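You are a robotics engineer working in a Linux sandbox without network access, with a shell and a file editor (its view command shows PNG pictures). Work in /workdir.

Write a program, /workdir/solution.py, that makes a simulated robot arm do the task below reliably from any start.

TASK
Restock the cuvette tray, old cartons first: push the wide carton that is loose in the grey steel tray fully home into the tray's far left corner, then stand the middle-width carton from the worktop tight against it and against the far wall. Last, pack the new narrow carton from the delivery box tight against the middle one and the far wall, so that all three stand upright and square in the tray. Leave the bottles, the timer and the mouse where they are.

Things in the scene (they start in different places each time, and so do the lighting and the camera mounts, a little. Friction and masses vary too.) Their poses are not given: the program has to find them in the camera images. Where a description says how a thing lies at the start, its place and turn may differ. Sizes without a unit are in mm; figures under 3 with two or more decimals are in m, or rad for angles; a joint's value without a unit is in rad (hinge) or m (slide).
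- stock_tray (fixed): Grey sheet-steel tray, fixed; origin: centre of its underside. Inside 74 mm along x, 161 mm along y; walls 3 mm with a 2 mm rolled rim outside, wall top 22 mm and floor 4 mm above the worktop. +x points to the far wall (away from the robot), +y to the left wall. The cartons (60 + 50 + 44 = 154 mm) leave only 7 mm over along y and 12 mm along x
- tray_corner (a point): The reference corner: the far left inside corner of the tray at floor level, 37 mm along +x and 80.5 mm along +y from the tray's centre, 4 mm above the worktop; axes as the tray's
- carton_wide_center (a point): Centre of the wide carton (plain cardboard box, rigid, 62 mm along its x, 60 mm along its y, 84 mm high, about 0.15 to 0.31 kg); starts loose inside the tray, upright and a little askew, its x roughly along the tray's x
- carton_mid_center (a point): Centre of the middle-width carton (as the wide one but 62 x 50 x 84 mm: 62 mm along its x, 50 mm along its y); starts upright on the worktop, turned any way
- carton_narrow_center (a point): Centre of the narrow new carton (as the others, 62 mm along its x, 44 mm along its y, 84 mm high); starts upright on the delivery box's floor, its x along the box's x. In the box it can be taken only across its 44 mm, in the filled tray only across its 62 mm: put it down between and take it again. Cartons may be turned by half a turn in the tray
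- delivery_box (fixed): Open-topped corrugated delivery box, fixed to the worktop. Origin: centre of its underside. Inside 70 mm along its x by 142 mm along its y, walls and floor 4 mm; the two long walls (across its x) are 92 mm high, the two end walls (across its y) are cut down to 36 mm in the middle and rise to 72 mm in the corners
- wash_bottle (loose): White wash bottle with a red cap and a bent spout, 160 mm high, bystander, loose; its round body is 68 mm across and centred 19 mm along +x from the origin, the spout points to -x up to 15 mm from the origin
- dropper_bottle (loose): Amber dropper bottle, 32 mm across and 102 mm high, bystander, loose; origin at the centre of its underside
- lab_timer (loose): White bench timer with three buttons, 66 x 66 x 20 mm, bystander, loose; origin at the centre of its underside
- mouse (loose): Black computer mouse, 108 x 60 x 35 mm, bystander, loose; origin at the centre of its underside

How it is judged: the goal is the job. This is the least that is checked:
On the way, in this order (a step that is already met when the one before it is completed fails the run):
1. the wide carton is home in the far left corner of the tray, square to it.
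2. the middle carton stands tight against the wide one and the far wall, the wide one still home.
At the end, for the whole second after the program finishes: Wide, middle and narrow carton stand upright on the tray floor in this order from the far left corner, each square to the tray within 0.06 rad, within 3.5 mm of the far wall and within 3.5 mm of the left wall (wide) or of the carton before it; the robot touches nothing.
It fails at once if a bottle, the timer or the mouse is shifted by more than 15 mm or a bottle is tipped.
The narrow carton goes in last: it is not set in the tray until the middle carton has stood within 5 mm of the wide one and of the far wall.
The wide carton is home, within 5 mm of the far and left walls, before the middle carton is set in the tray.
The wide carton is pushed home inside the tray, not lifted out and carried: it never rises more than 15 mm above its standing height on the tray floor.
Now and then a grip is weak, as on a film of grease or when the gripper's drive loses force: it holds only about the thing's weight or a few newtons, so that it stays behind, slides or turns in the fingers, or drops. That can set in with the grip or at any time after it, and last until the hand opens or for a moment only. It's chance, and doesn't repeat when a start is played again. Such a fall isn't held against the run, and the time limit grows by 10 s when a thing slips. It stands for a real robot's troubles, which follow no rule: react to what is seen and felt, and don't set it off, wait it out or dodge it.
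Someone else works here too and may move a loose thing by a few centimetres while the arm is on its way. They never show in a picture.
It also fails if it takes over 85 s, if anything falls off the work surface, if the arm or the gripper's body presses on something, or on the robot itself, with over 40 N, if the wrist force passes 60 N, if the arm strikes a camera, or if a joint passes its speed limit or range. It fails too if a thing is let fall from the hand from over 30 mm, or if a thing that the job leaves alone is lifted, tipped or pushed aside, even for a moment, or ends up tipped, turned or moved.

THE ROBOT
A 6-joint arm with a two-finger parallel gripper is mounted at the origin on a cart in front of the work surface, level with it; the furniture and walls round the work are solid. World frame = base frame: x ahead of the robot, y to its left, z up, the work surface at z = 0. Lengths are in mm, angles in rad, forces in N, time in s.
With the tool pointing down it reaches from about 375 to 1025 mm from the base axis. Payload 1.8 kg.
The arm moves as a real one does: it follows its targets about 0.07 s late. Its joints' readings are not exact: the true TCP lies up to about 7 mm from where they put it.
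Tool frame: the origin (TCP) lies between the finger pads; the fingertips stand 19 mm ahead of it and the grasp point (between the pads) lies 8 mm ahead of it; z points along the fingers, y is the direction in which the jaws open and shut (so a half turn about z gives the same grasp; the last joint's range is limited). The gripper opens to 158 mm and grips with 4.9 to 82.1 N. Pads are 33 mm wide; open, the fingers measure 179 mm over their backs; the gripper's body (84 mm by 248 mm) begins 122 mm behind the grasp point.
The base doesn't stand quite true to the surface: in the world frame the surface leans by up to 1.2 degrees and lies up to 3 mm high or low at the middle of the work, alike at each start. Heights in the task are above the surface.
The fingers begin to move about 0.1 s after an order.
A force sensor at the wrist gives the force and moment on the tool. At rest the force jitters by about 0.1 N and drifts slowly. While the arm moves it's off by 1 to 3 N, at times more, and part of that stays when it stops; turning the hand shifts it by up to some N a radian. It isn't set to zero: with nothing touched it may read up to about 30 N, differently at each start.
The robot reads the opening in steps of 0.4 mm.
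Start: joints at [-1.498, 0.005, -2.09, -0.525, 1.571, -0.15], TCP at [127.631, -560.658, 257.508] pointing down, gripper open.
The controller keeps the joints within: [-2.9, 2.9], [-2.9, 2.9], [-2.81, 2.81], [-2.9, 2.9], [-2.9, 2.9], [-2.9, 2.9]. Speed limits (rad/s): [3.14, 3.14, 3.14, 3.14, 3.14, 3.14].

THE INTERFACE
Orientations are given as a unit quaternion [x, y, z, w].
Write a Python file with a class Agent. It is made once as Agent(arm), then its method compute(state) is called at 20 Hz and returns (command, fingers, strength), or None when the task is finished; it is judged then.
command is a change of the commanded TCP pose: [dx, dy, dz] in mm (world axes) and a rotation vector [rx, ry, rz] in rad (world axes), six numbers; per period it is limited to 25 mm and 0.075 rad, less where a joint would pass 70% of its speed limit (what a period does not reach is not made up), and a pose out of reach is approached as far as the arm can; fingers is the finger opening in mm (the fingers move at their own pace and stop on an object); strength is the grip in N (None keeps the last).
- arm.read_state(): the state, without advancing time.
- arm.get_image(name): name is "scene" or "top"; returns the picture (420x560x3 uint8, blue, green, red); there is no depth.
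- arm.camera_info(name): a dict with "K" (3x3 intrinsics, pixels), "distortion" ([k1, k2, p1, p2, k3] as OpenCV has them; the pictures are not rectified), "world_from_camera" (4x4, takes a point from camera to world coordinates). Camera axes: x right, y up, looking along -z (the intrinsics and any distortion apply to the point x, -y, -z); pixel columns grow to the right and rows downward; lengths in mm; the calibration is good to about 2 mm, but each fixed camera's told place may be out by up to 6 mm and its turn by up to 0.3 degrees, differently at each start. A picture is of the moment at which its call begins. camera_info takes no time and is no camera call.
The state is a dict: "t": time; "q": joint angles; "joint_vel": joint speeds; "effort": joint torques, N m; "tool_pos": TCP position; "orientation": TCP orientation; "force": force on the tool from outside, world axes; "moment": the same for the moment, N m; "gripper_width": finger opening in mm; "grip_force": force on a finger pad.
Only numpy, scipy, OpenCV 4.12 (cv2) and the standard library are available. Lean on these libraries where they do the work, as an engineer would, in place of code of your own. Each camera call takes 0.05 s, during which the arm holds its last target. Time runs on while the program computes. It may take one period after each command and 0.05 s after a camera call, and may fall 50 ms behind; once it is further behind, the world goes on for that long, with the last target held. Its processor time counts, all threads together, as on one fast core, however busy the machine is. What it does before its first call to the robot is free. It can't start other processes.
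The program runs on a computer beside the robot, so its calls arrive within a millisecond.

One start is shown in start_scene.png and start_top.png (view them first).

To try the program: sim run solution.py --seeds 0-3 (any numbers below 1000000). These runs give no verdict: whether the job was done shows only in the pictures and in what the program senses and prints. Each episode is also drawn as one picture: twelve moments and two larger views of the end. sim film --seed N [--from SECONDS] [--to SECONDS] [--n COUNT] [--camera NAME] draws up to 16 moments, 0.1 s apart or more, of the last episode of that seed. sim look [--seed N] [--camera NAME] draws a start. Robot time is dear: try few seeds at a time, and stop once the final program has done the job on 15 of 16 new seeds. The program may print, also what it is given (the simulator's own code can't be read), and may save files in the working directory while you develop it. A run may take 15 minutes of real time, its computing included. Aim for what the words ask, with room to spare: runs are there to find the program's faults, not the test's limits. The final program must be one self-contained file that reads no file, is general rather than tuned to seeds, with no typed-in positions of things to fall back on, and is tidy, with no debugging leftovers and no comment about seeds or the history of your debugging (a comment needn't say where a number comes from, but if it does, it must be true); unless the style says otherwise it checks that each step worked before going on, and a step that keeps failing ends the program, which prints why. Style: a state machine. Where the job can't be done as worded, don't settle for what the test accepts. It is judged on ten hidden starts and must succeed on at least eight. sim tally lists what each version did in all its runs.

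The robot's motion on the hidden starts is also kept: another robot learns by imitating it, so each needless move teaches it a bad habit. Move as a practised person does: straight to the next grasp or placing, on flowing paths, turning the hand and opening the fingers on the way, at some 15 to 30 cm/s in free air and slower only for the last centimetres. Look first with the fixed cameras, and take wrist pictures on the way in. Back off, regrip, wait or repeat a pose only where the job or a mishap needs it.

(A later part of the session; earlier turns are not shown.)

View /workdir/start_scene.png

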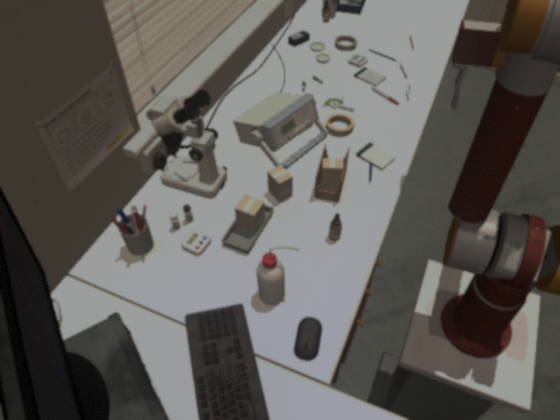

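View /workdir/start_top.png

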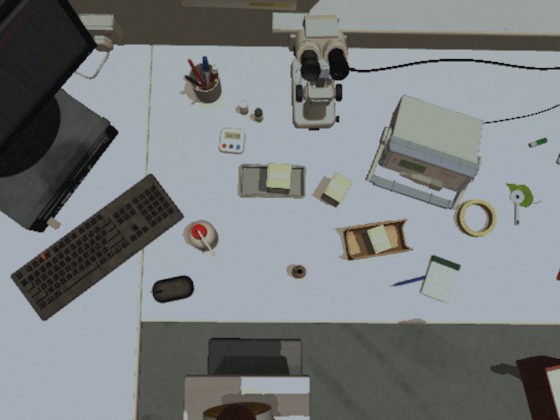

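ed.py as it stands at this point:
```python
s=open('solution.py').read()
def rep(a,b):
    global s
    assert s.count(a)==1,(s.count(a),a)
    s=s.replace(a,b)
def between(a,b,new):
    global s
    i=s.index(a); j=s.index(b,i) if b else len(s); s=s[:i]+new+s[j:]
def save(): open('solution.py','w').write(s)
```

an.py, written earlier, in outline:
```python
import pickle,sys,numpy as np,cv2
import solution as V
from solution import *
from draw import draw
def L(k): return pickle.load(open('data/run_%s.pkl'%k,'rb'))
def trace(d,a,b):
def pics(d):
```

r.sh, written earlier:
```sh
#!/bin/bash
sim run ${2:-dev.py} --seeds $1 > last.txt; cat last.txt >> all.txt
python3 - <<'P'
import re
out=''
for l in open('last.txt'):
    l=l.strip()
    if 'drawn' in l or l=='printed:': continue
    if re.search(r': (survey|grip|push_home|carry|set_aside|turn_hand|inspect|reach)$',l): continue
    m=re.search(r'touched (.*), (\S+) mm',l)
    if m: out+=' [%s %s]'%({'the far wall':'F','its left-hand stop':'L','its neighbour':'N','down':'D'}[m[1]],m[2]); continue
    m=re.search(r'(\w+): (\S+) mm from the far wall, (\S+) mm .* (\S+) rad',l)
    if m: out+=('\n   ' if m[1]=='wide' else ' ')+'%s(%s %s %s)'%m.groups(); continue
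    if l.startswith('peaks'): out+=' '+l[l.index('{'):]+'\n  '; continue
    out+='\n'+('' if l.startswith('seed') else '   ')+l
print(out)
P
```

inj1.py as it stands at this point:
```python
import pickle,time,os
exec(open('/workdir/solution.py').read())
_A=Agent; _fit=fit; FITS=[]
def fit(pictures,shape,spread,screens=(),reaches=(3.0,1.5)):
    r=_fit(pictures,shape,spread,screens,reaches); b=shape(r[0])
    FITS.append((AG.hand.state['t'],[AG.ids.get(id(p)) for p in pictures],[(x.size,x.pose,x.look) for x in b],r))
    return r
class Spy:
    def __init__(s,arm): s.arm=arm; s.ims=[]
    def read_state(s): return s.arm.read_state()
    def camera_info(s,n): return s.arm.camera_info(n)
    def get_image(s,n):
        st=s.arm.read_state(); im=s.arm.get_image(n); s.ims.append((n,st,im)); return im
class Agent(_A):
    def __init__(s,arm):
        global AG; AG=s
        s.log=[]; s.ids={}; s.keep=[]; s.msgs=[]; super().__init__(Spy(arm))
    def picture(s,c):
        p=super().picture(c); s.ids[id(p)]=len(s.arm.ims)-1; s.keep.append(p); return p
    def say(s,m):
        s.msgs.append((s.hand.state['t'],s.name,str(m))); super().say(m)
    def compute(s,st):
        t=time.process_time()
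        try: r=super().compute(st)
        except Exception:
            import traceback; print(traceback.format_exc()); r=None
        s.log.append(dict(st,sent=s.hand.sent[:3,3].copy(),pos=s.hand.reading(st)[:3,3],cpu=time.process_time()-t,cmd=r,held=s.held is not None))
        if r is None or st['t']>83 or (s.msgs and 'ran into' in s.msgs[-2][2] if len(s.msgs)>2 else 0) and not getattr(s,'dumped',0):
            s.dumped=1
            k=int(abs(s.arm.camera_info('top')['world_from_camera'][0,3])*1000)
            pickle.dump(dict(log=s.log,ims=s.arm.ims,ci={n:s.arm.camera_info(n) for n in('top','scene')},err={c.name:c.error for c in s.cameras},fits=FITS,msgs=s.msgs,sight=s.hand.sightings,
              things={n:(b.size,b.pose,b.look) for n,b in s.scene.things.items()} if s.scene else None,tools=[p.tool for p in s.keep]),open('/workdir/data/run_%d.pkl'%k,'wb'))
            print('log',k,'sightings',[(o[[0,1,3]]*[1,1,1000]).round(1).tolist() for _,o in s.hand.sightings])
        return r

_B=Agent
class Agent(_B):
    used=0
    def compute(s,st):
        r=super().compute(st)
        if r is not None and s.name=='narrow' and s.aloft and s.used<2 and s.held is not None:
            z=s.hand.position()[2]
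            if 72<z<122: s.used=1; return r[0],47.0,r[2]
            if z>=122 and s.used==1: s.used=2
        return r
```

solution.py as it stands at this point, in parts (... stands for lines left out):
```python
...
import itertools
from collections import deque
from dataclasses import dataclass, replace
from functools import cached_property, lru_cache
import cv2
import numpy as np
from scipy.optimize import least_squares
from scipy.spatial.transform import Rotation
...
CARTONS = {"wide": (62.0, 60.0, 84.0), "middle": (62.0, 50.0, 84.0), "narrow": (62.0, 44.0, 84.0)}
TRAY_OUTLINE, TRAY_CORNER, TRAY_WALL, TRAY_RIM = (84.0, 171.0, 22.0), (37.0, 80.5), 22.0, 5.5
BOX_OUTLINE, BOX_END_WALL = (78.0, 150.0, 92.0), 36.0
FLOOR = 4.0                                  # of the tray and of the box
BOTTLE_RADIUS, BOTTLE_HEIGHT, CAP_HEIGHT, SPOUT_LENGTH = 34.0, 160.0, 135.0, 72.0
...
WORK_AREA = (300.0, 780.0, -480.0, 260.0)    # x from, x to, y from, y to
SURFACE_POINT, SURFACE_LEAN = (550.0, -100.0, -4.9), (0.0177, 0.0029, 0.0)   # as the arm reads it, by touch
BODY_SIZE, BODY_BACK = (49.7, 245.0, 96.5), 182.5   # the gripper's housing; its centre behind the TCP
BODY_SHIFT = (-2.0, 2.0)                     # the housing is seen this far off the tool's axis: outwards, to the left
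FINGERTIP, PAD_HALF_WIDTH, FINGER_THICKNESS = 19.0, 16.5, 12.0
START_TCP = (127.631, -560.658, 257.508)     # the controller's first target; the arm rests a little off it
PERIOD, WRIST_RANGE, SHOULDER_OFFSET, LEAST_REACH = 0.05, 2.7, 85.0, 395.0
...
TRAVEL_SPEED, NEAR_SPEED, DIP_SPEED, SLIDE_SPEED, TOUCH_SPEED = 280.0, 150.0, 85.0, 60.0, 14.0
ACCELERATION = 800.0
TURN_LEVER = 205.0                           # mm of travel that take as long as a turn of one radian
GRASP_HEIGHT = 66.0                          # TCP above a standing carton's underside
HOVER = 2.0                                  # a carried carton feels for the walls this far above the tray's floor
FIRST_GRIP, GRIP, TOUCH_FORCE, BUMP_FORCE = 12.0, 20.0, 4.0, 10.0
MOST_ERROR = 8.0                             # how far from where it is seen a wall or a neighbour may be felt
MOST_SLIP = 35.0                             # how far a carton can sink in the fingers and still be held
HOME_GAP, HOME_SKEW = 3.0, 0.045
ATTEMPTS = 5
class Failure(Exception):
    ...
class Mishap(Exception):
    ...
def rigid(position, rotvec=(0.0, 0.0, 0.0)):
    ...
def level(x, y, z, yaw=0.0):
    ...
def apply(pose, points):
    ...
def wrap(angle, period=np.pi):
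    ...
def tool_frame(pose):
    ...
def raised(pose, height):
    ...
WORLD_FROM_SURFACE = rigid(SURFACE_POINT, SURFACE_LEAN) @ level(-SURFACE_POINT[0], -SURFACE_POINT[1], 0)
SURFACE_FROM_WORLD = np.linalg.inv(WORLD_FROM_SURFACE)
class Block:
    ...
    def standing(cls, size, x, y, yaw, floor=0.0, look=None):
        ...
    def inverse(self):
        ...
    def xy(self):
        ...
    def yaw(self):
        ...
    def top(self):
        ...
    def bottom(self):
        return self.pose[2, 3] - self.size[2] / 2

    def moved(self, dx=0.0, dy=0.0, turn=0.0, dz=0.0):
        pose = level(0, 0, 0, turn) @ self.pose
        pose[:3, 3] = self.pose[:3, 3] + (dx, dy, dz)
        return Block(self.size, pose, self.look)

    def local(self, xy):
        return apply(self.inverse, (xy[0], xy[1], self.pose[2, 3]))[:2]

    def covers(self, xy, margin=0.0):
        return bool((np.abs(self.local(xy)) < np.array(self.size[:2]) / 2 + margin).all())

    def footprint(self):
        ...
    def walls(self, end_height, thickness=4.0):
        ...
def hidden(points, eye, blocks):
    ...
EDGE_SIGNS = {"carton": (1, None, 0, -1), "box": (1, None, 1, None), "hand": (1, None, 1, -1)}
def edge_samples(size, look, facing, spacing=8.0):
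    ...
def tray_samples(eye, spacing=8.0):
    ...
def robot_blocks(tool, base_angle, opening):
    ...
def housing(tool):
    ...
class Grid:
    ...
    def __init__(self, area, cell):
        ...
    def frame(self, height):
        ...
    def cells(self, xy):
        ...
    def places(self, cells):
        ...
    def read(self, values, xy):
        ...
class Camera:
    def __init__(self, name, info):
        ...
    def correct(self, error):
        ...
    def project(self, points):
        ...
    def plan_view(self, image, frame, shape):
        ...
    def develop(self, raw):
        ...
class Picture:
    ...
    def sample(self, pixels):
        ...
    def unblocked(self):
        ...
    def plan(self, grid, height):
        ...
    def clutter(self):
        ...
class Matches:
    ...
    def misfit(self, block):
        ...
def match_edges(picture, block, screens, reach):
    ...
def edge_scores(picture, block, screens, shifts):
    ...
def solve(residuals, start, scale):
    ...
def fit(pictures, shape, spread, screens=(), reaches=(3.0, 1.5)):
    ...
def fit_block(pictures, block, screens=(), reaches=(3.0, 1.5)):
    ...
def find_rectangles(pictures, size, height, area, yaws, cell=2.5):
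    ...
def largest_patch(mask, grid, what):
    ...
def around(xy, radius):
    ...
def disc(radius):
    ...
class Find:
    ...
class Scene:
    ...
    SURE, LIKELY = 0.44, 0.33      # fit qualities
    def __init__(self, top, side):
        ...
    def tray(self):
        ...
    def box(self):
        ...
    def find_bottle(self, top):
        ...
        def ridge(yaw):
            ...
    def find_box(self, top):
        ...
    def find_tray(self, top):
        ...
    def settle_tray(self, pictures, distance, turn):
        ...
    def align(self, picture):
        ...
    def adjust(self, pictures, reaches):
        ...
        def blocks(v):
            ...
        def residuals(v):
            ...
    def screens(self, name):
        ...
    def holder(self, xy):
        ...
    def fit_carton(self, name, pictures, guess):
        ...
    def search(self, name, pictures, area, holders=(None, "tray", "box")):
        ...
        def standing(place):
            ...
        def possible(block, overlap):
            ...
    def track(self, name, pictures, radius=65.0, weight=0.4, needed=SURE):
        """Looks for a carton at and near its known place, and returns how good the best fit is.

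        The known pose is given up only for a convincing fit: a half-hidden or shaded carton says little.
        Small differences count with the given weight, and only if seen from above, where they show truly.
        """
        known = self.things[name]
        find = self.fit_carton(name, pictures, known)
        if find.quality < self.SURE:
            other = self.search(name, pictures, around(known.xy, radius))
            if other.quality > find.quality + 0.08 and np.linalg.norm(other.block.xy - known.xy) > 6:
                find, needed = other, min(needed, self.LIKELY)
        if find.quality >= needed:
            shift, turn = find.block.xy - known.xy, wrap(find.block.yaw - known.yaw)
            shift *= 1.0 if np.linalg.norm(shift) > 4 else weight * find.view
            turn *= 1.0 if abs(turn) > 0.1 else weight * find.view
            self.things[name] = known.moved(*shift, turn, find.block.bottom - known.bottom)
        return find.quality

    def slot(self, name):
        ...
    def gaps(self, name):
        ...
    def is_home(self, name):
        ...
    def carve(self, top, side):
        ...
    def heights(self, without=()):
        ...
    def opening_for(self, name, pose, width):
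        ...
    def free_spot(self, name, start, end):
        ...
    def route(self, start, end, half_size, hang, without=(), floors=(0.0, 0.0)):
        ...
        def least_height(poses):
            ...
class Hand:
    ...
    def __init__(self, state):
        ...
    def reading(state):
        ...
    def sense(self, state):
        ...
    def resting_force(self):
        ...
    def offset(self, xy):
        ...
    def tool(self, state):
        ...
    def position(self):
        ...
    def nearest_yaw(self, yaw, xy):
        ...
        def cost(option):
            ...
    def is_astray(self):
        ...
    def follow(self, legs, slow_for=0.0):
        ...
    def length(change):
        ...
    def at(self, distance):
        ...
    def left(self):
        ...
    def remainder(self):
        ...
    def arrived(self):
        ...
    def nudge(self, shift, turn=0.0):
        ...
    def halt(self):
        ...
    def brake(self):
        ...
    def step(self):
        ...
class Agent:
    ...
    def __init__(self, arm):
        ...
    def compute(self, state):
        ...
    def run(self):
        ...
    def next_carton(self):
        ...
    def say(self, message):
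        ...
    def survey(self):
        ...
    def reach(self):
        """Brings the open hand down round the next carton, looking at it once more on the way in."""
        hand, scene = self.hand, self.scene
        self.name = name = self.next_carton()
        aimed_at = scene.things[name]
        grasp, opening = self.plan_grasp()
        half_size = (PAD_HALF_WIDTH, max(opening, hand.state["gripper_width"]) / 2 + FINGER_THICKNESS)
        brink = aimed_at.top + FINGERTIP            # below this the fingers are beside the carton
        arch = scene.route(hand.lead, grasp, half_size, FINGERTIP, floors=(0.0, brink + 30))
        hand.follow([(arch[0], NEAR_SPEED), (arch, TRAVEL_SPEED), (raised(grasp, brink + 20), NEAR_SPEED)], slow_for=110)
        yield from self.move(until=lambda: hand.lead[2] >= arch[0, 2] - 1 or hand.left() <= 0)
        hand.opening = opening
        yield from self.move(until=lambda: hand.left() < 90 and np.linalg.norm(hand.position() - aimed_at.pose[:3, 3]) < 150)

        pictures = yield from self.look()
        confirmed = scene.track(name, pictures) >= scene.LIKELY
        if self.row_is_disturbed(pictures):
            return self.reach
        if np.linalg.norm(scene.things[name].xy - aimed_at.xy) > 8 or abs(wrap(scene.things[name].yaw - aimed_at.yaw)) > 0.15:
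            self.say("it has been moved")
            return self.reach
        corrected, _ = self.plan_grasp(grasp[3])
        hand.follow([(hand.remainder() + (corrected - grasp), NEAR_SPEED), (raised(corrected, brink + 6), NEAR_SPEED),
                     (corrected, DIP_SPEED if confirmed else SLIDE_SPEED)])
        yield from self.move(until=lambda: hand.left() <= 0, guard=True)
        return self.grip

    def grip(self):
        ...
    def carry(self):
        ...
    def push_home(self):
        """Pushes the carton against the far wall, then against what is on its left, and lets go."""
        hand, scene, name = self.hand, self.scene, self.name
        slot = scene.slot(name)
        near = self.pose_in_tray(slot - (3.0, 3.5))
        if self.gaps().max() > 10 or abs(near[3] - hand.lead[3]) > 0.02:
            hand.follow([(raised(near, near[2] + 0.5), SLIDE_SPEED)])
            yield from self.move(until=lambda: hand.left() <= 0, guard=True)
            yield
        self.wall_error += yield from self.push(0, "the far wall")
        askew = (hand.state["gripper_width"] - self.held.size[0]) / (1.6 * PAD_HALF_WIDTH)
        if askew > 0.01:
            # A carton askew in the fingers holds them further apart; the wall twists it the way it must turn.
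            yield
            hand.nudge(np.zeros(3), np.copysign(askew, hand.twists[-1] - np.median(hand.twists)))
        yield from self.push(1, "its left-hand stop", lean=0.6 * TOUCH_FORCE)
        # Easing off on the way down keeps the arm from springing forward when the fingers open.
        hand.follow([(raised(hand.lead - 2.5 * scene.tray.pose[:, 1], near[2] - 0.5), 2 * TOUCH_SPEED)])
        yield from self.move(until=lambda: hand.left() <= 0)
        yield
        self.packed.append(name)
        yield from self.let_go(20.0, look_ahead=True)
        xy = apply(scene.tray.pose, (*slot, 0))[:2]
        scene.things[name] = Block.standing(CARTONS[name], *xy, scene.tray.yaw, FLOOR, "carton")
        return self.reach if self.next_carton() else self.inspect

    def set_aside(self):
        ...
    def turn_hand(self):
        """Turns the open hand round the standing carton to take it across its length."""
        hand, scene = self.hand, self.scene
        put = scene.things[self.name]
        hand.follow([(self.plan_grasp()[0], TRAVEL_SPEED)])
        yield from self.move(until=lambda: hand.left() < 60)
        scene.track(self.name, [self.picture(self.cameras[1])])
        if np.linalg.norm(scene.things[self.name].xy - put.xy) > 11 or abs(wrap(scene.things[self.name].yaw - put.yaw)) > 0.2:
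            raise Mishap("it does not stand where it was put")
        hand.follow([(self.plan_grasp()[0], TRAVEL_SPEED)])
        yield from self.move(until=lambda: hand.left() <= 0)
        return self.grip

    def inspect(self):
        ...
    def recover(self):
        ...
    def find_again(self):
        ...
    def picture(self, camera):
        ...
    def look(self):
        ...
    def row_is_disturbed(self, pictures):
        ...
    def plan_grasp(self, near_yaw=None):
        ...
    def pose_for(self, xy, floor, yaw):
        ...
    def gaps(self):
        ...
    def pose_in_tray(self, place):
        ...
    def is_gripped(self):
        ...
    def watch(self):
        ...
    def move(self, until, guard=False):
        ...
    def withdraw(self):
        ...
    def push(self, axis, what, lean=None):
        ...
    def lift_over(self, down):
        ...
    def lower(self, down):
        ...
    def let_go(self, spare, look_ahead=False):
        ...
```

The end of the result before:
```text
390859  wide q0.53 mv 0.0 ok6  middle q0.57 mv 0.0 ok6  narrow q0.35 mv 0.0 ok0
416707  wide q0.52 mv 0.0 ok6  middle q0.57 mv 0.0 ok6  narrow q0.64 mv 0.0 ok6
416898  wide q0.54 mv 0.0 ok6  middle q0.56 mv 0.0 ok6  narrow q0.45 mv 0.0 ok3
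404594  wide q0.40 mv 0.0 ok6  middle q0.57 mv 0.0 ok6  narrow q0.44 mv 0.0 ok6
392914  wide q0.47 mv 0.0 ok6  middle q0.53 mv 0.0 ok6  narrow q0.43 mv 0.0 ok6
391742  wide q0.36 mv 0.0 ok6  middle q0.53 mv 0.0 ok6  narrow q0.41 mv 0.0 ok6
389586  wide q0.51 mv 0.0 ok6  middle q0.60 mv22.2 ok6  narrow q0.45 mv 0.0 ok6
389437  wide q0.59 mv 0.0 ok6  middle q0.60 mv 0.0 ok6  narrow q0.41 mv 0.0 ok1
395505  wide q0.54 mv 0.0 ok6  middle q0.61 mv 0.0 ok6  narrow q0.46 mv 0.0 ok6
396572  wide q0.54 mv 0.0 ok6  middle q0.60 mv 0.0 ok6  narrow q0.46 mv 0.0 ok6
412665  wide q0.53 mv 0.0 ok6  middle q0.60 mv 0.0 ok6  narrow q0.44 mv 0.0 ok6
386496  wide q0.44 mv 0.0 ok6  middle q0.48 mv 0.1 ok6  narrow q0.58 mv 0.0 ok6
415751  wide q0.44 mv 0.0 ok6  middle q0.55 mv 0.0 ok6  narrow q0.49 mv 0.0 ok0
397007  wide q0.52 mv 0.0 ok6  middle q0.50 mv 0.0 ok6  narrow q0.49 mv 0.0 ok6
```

```bash
cd /workdir && cat > e33.py <<'E'
from ed import *
rep("""            if other.quality > find.quality + 0.08 and np.linalg.norm(other.block.xy - known.xy) > 6:
""","""            if other.quality > find.quality + 0.08 and other.block.differs(known, 6.0, 0.2):
""")
rep("""    def local(self, xy):""","""    def differs(self, other, distance, turn):
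        return np.linalg.norm(self.xy - other.xy) > distance or abs(wrap(self.yaw - other.yaw)) > turn

    def local(self, xy):""")
rep("np.linalg.norm(scene.things[name].xy - aimed_at.xy) > 8 or abs(wrap(scene.things[name].yaw - aimed_at.yaw)) > 0.15","scene.things[name].differs(aimed_at, 8.0, 0.15)")
rep("np.linalg.norm(scene.things[self.name].xy - put.xy) > 11 or abs(wrap(scene.things[self.name].yaw - put.yaw)) > 0.2","scene.things[self.name].differs(put, 11.0, 0.2)")
rep("np.copysign(askew, ","np.copysign(min(askew, 0.06), ")
save()
E
python3 e33.py; python3 - <<'E'
s=open('/workdir/dev.py').read()
# drop in mid-air: middle on its way to the tray, narrow on its way to the worktop; plus a yaw error at the last grasp
open('/workdir/inj3.py','w').write(s+'''
_B=Agent
class Agent(_B):
    done=set(); t0=None
    def plan_grasp(s,*a):
        p,o=super().plan_grasp(*a)
        if not a and s.name=='narrow' and s.grasp_axis==0: p[3]+=0.06
        return p,o
    def compute(s,st):
        r=super().compute(st)
        if r is not None and s.aloft and s.held is not None and s.name not in s.done:
            xy=s.hand.position()[:2]
            if s.t0 is None and s.hand.speed>150 and (np.linalg.norm(xy-s.scene.things[s.name].xy)>(30 if s.name=='middle' else 105)): s.t0=st['t']; print('INJECT drop',st['t'],s.hand.position())
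            if s.t0 is not None:
                if st['t']<s.t0+.25: return r[0],s.held.size[s.grasp_axis]+4.,r[2]
                s.done.add(s.name); s.t0=None
        return r
''')
E
./r.sh 20 inj3.py
```

```text

seed 20: ran (25.04 s, 0.54 s of it while the program computed) {'wrist_N': 15.53, 'joint_speed': 0.32}; upsets: ['carton_mid was moved 26 mm at 2.1 s']
   [F -3.5] [L -1.4]
   12.1 s  middle: the fingers stopped at 50 mm instead of 62 mm
   12.1 s  middle: recover
   12.3 s  middle: find_again
   15.0 s  middle: the fingers stopped at 50 mm instead of 62 mm
   15.0 s  middle: recover
   15.2 s  middle: find_again
   17.9 s  middle: the fingers stopped at 50 mm instead of 62 mm
   17.9 s  middle: recover
   18.1 s  middle: find_again
   20.8 s  middle: the fingers stopped at 50 mm instead of 62 mm
   20.8 s  middle: recover
   21.0 s  middle: find_again
   23.7 s  middle: the fingers stopped at 50 mm instead of 62 mm
   23.7 s  middle: giving up: the middle carton keeps going wrong: the fingers stopped at 50 mm instead of 62 mm
   log 422013 sightings [[2.7, -6.4, -11.2], [3.3, -5.1, -1.3], [4.9, -5.1, 3.0], [4.8, -5.0, 2.4], [4.7, -5.2, 2.0], [5.0, -5.7, 2.2]]
   1 run
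```

```bash
cd /workdir && python3 an.py 422013 f -1 13 | cut -c1-170
```

View /workdir/z.png

```text
0.00 [0] (78.0, 150.0, 92.0) [463.2  72.7  46. ] yaw 1.26 [-0.258, -0.804, 0.015] q [0.0, 0.1] 1.0
0.00 [0] (84.0, 171.0, 22.0) [ 550.6 -104.5   11. ] yaw 0.06 [0.07, 1.02, -0.029] q [0.4, 0.39] 1.0
0.00 [0, 1] (62.0, 60.0, 84.0) [ 548.6 -140.9   46. ] yaw 0.16 [0.507, -0.104, -0.013] q [0.29, 0.36] 1.0
0.00 [0, 1] (62.0, 60.0, 84.0) [ 551.  -154.7   46. ] yaw 0.13 [0.255, 0.868, -0.048] q [0.27, 0.4] 1.0
0.00 [0, 1] (62.0, 60.0, 84.0) [539.1 -87.5  46. ] yaw 0.06 [2.521, 2.068, -0.116] q [0.2, 0.34] 1.0
0.00 [0, 1] (62.0, 60.0, 84.0) [ 537.1 -152.7   46. ] yaw 0.12 [4.658, 0.569, 0.125] q [0.21, 0.19] 1.0
0.00 [0, 1] (62.0, 60.0, 84.0) [ 548.4 -143.8   46. ] yaw 3.11 [0.374, 0.716, 0.141] q [0.22, 0.32] 1.0
0.00 [0, 1] (62.0, 60.0, 84.0) [ 551.4 -146.1   46. ] yaw 0.50 [-1.447, 0.658, -0.028] q [0.27, 0.19] 1.0
0.00 [0, 1] (62.0, 44.0, 84.0) [453.1  96.5  46. ] yaw 1.56 [-3.127, 2.481, -0.011] q [0.17, 0.13] 1.0
0.00 [0, 1] (62.0, 44.0, 84.0) [451.9  95.3  46. ] yaw 1.91 [1.437, 3.014, -0.014] q [0.18, 0.14] 1.0
0.00 [0, 1] (62.0, 44.0, 84.0) [476.8 106.6  46. ] yaw 0.75 [1.232, 0.553, 0.049] q [0.21, 0.24] 1.0
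0.00 [0, 1] (62.0, 44.0, 84.0) [472.9 100.6  46. ] yaw 1.76 [1.803, 1.297, 0.012] q [0.21, 0.22] 1.0
0.00 [0, 1] (62.0, 44.0, 84.0) [482.3 101.6  46. ] yaw 1.15 [3.662, 4.605, 0.107] q [0.31, 0.23] 1.0
0.00 [0, 1] (62.0, 44.0, 84.0) [468.8 104.2  46. ] yaw 1.18 [3.108, 2.057, -0.043] q [0.21, 0.14] 1.0
0.00 [0, 1] (62.0, 50.0, 84.0) [411.  192.4  42. ] yaw 1.77 [2.377, 1.214, -0.148] q [0.49, 0.37] 1.0
0.00 [0, 1] (62.0, 50.0, 84.0) [ 395.5 -175.5   42. ] yaw 1.79 [-3.564, -4.259, 0.04] q [0.42, 0.36] 1.0
0.00 [0, 1] (62.0, 50.0, 84.0) [ 500.4 -397.8   42. ] yaw 0.59 [0.454, -2.618, -0.107] q [0.22, 0.34] 1.0
0.00 [0, 1] (62.0, 50.0, 84.0) [327.2 219.8  42. ] yaw 0.01 [-0.583, -0.204, 0.01] q [0.12, 0.19] 1.0
0.00 [0, 1] (62.0, 50.0, 84.0) [412.5 190.2  42. ] yaw 1.73 [-0.026, -0.099, 0.158] q [0.52, 0.34] 1.0
0.00 [0, 1] (62.0, 50.0, 84.0) [ 502.5 -390.9   42. ] yaw 2.22 [-2.271, 2.373, 0.123] q [0.24, 0.22] 1.0
0.00 [0, 1] (84.0, 171.0, 22.0) [ 552.6 -101.    11. ] yaw 0.06 [-0.233, -2.803, -0.004] q [0.29, 0.33] 1.0
3.29 [2, 3] (49.7, 245.0, 96.5) [ 504.8 -187.5  372.8] yaw -1.44 [2.69, -6.407, -0.011, 10.468] q [0.37, 0.59] 1.0
3.29 [2, 3] (62.0, 60.0, 84.0) [ 549.1 -142.2   46. ] yaw 0.11 [-0.212, 0.119, -0.018] q [0.24, 0.44] 1.0
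3.29 [2, 3] (62.0, 60.0, 84.0) [539.3 -85.   46. ] yaw 0.04 [1.986, 3.927, -0.137] q [0.22, 0.34] 1.0
3.29 [2, 3] (62.0, 60.0, 84.0) [ 550.5 -154.    46. ] yaw 0.11 [-1.397, 3.422, -0.064] q [0.28, 0.47] 0.875
3.29 [2, 3] (62.0, 60.0, 84.0) [531.4 -89.1  46. ] yaw 0.52 [-1.033, 1.011, -0.003] q [0.2, 0.22] 1.0
3.29 [2, 3] (62.0, 60.0, 84.0) [544.2 -87.6  46. ] yaw 3.06 [0.392, 0.118, 0.097] q [0.25, 0.27] 1.0
3.29 [2, 3] (62.0, 60.0, 84.0) [534.3 -88.2  46. ] yaw 2.90 [3.24, -0.111, -0.07] q [0.19, 0.2] 1.0
3.29 [2, 3] (62.0, 60.0, 84.0) [ 573.1 -150.8   46. ] yaw 0.19 [-0.95, 2.759, 0.015] q [0.22, 0.27] 1.0
8.29 [4, 5] (62.0, 50.0, 84.0) [411.8 193.3  42. ] yaw 1.75 [-0.02, 0.156, 0.004] q [0.49, 0.41] 1.0
8.29 [4, 5] (62.0, 50.0, 84.0) [412.  193.2  42. ] yaw 1.83 [1.595, 1.212, -0.09] q [0.41, 0.36] 1.0
8.29 [4, 5] (62.0, 50.0, 84.0) [412.3 191.5  42. ] yaw 1.74 [0.541, 3.141, 0.167] q [0.48, 0.36] 1.0
8.29 [4, 5] (62.0, 50.0, 84.0) [415.2 192.7  42. ] yaw 2.08 [-0.214, 1.476, -0.185] q [0.28, 0.28] 1.0
8.29 [4, 5] (62.0, 50.0, 84.0) [410.4 189.7  42. ] yaw 1.37 [-1.145, -0.257, 0.152] q [0.28, 0.23] 1.0
8.29 [4, 5] (62.0, 50.0, 84.0) [473.9 190.9  42. ] yaw 0.27 [-0.864, -2.977, -0.076] q [0.17, 0.24] 1.0
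8.29 [4, 5] (62.0, 50.0, 84.0) [414.2 190.   42. ] yaw 0.41 [1.806, 0.207, 0.058] q [0.24, 0.24] 1.0
10.69 [6, 7] (49.7, 245.0, 96.5) [438.4 143.5 365.7] yaw -0.16 [0.589, 1.341, 0.01, 8.074] q [0.56, 0.59] 1.0
10.69 [6, 7] (62.0, 50.0, 84.0) [411.8 193.1  42. ] yaw 1.74 [0.045, -0.033, 0.002] q [0.5, 0.5] 0.0
10.69 [6, 7] (62.0, 60.0, 84.0) [554.8 -52.8  46. ] yaw 0.03 [-0.824, -0.985, -0.005] q [0.62, 0.53] 1.0
```

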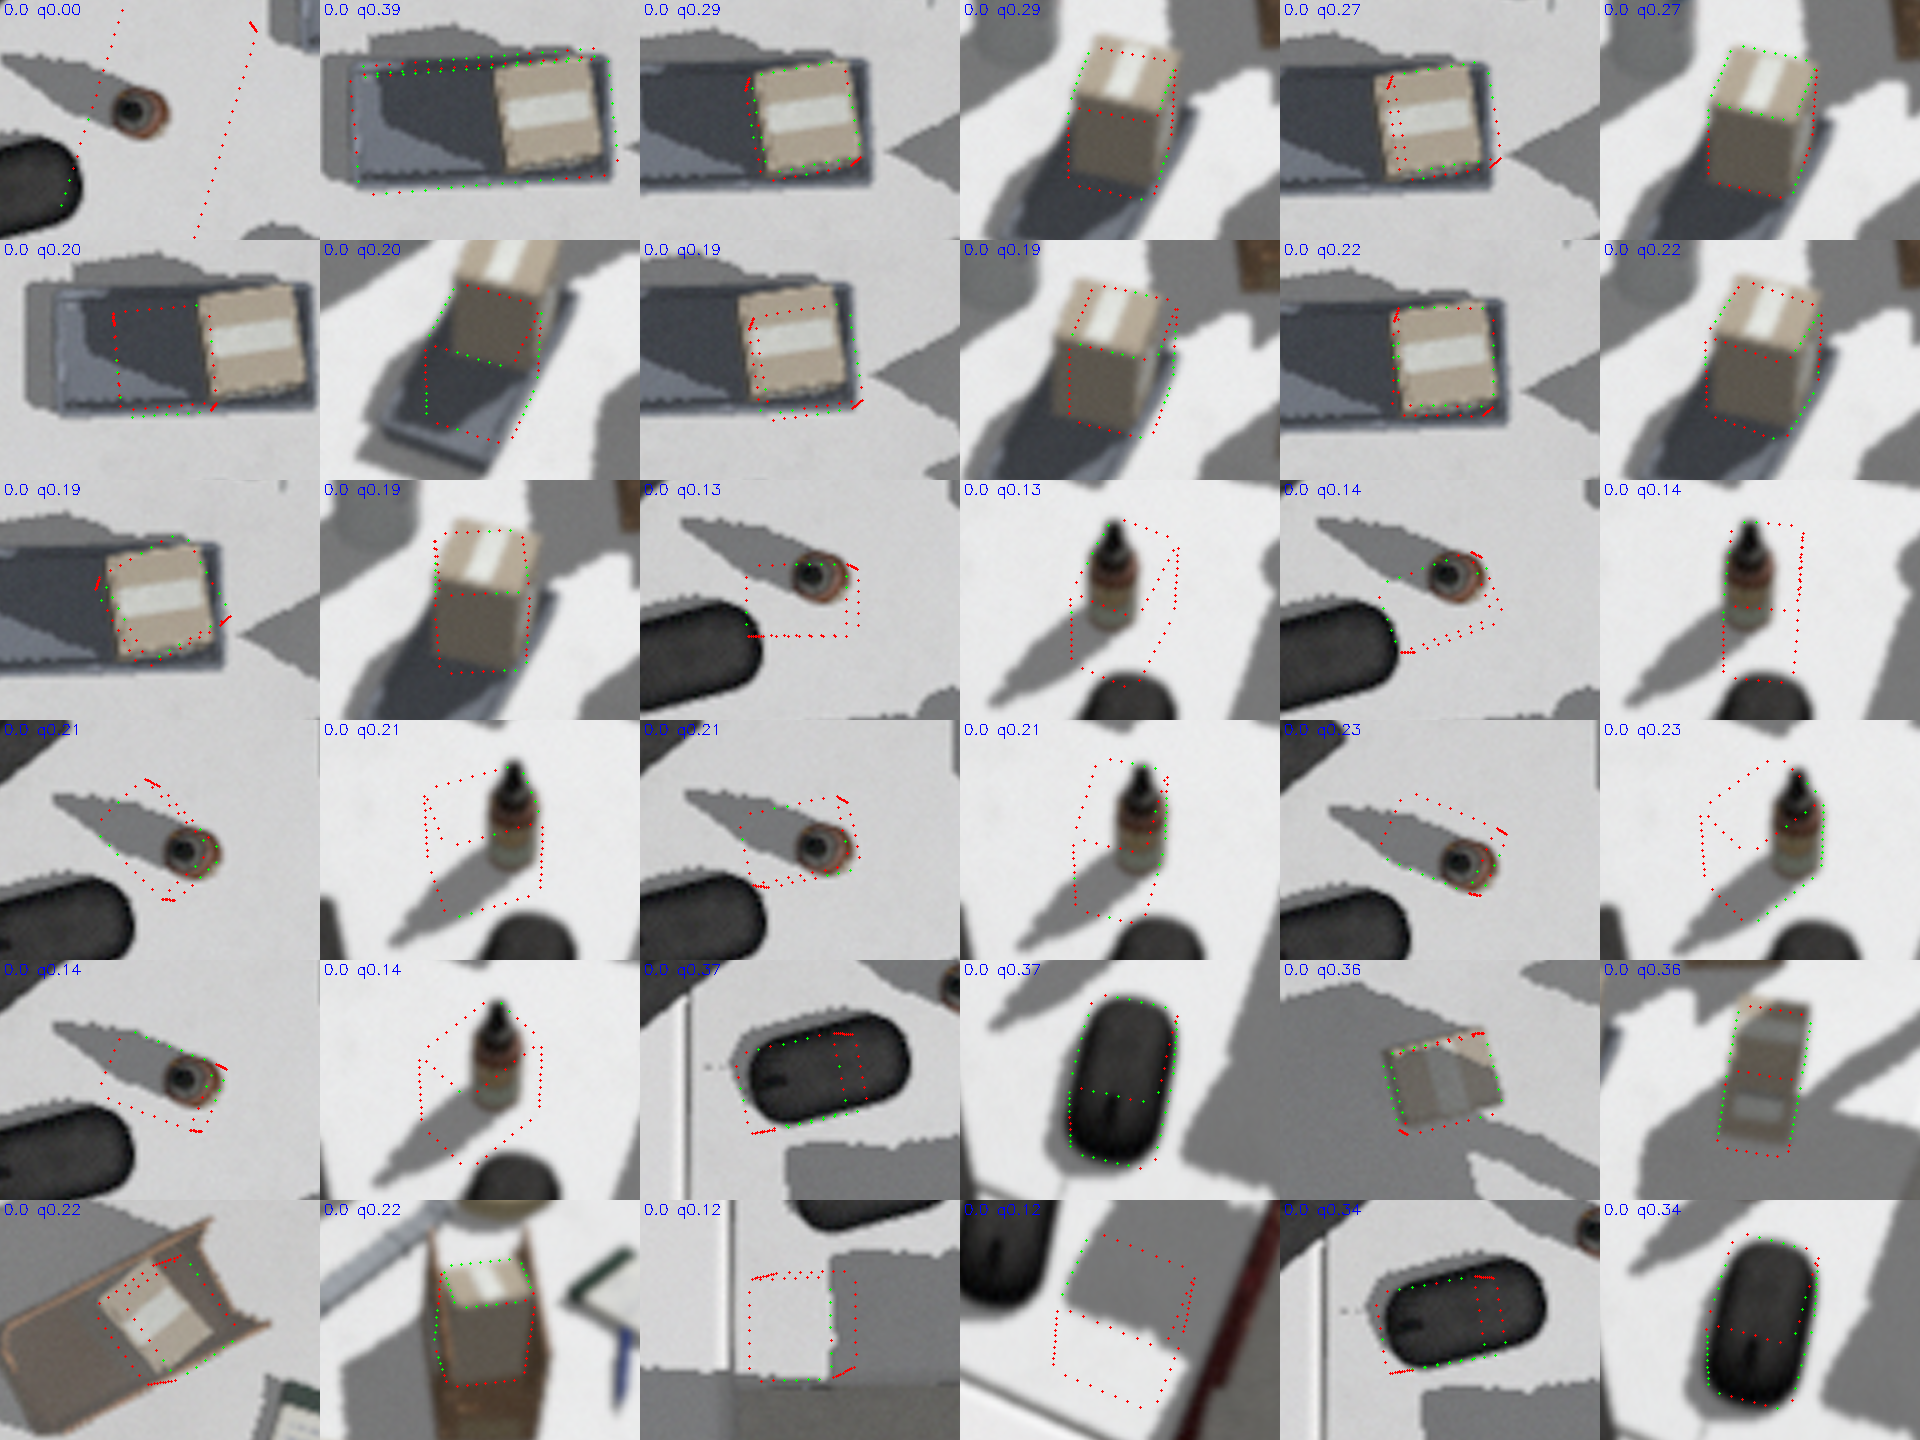

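```bash
cd /workdir && cat probe.py ld.py; sim look --help 2>&1 | head -20; python3 - <<'E'
from an import *
d=L(422013); cv2.imwrite('z.png',cv2.resize(cv2.hconcat([d['ims'][0][2],d['ims'][1][2]]),None,fx=1.6,fy=1.6))
E
```

View /workdir/z.png

```text
import numpy as np, cv2, pickle, time, os
class Agent:
    def __init__(s, arm):
        d={n:(arm.camera_info(n),[arm.get_image(n) for _ in range(3)]) for n in ("scene","top")}
        d['state']=arm.read_state()
        name='data/s_%d.pkl'%int(abs(d['top'][0]['world_from_camera'][0,3])*1000)
        pickle.dump(d,open(name,'wb')); print(name, d['top'][0]['world_from_camera'][:3,3].round(),d['scene'][0]['world_from_camera'][:3,3].round(), d['top'][0]['K'][0,0])
    def compute(s, st):
        return None
import pickle,re,cv2,numpy as np
IDX={int(l.split()[1][:-1]):re.search(r'data/\S+',l).group() for l in open('/workdir/data/index.txt') if l.startswith('seed')}
def load(s): return pickle.load(open('/workdir/'+IDX[s],'rb'))
usage: sim look [-h] [--seed SEED] [--camera CAMERA]

options:
  -h, --help       show this help message and exit
  --seed SEED
  --camera CAMERA
```

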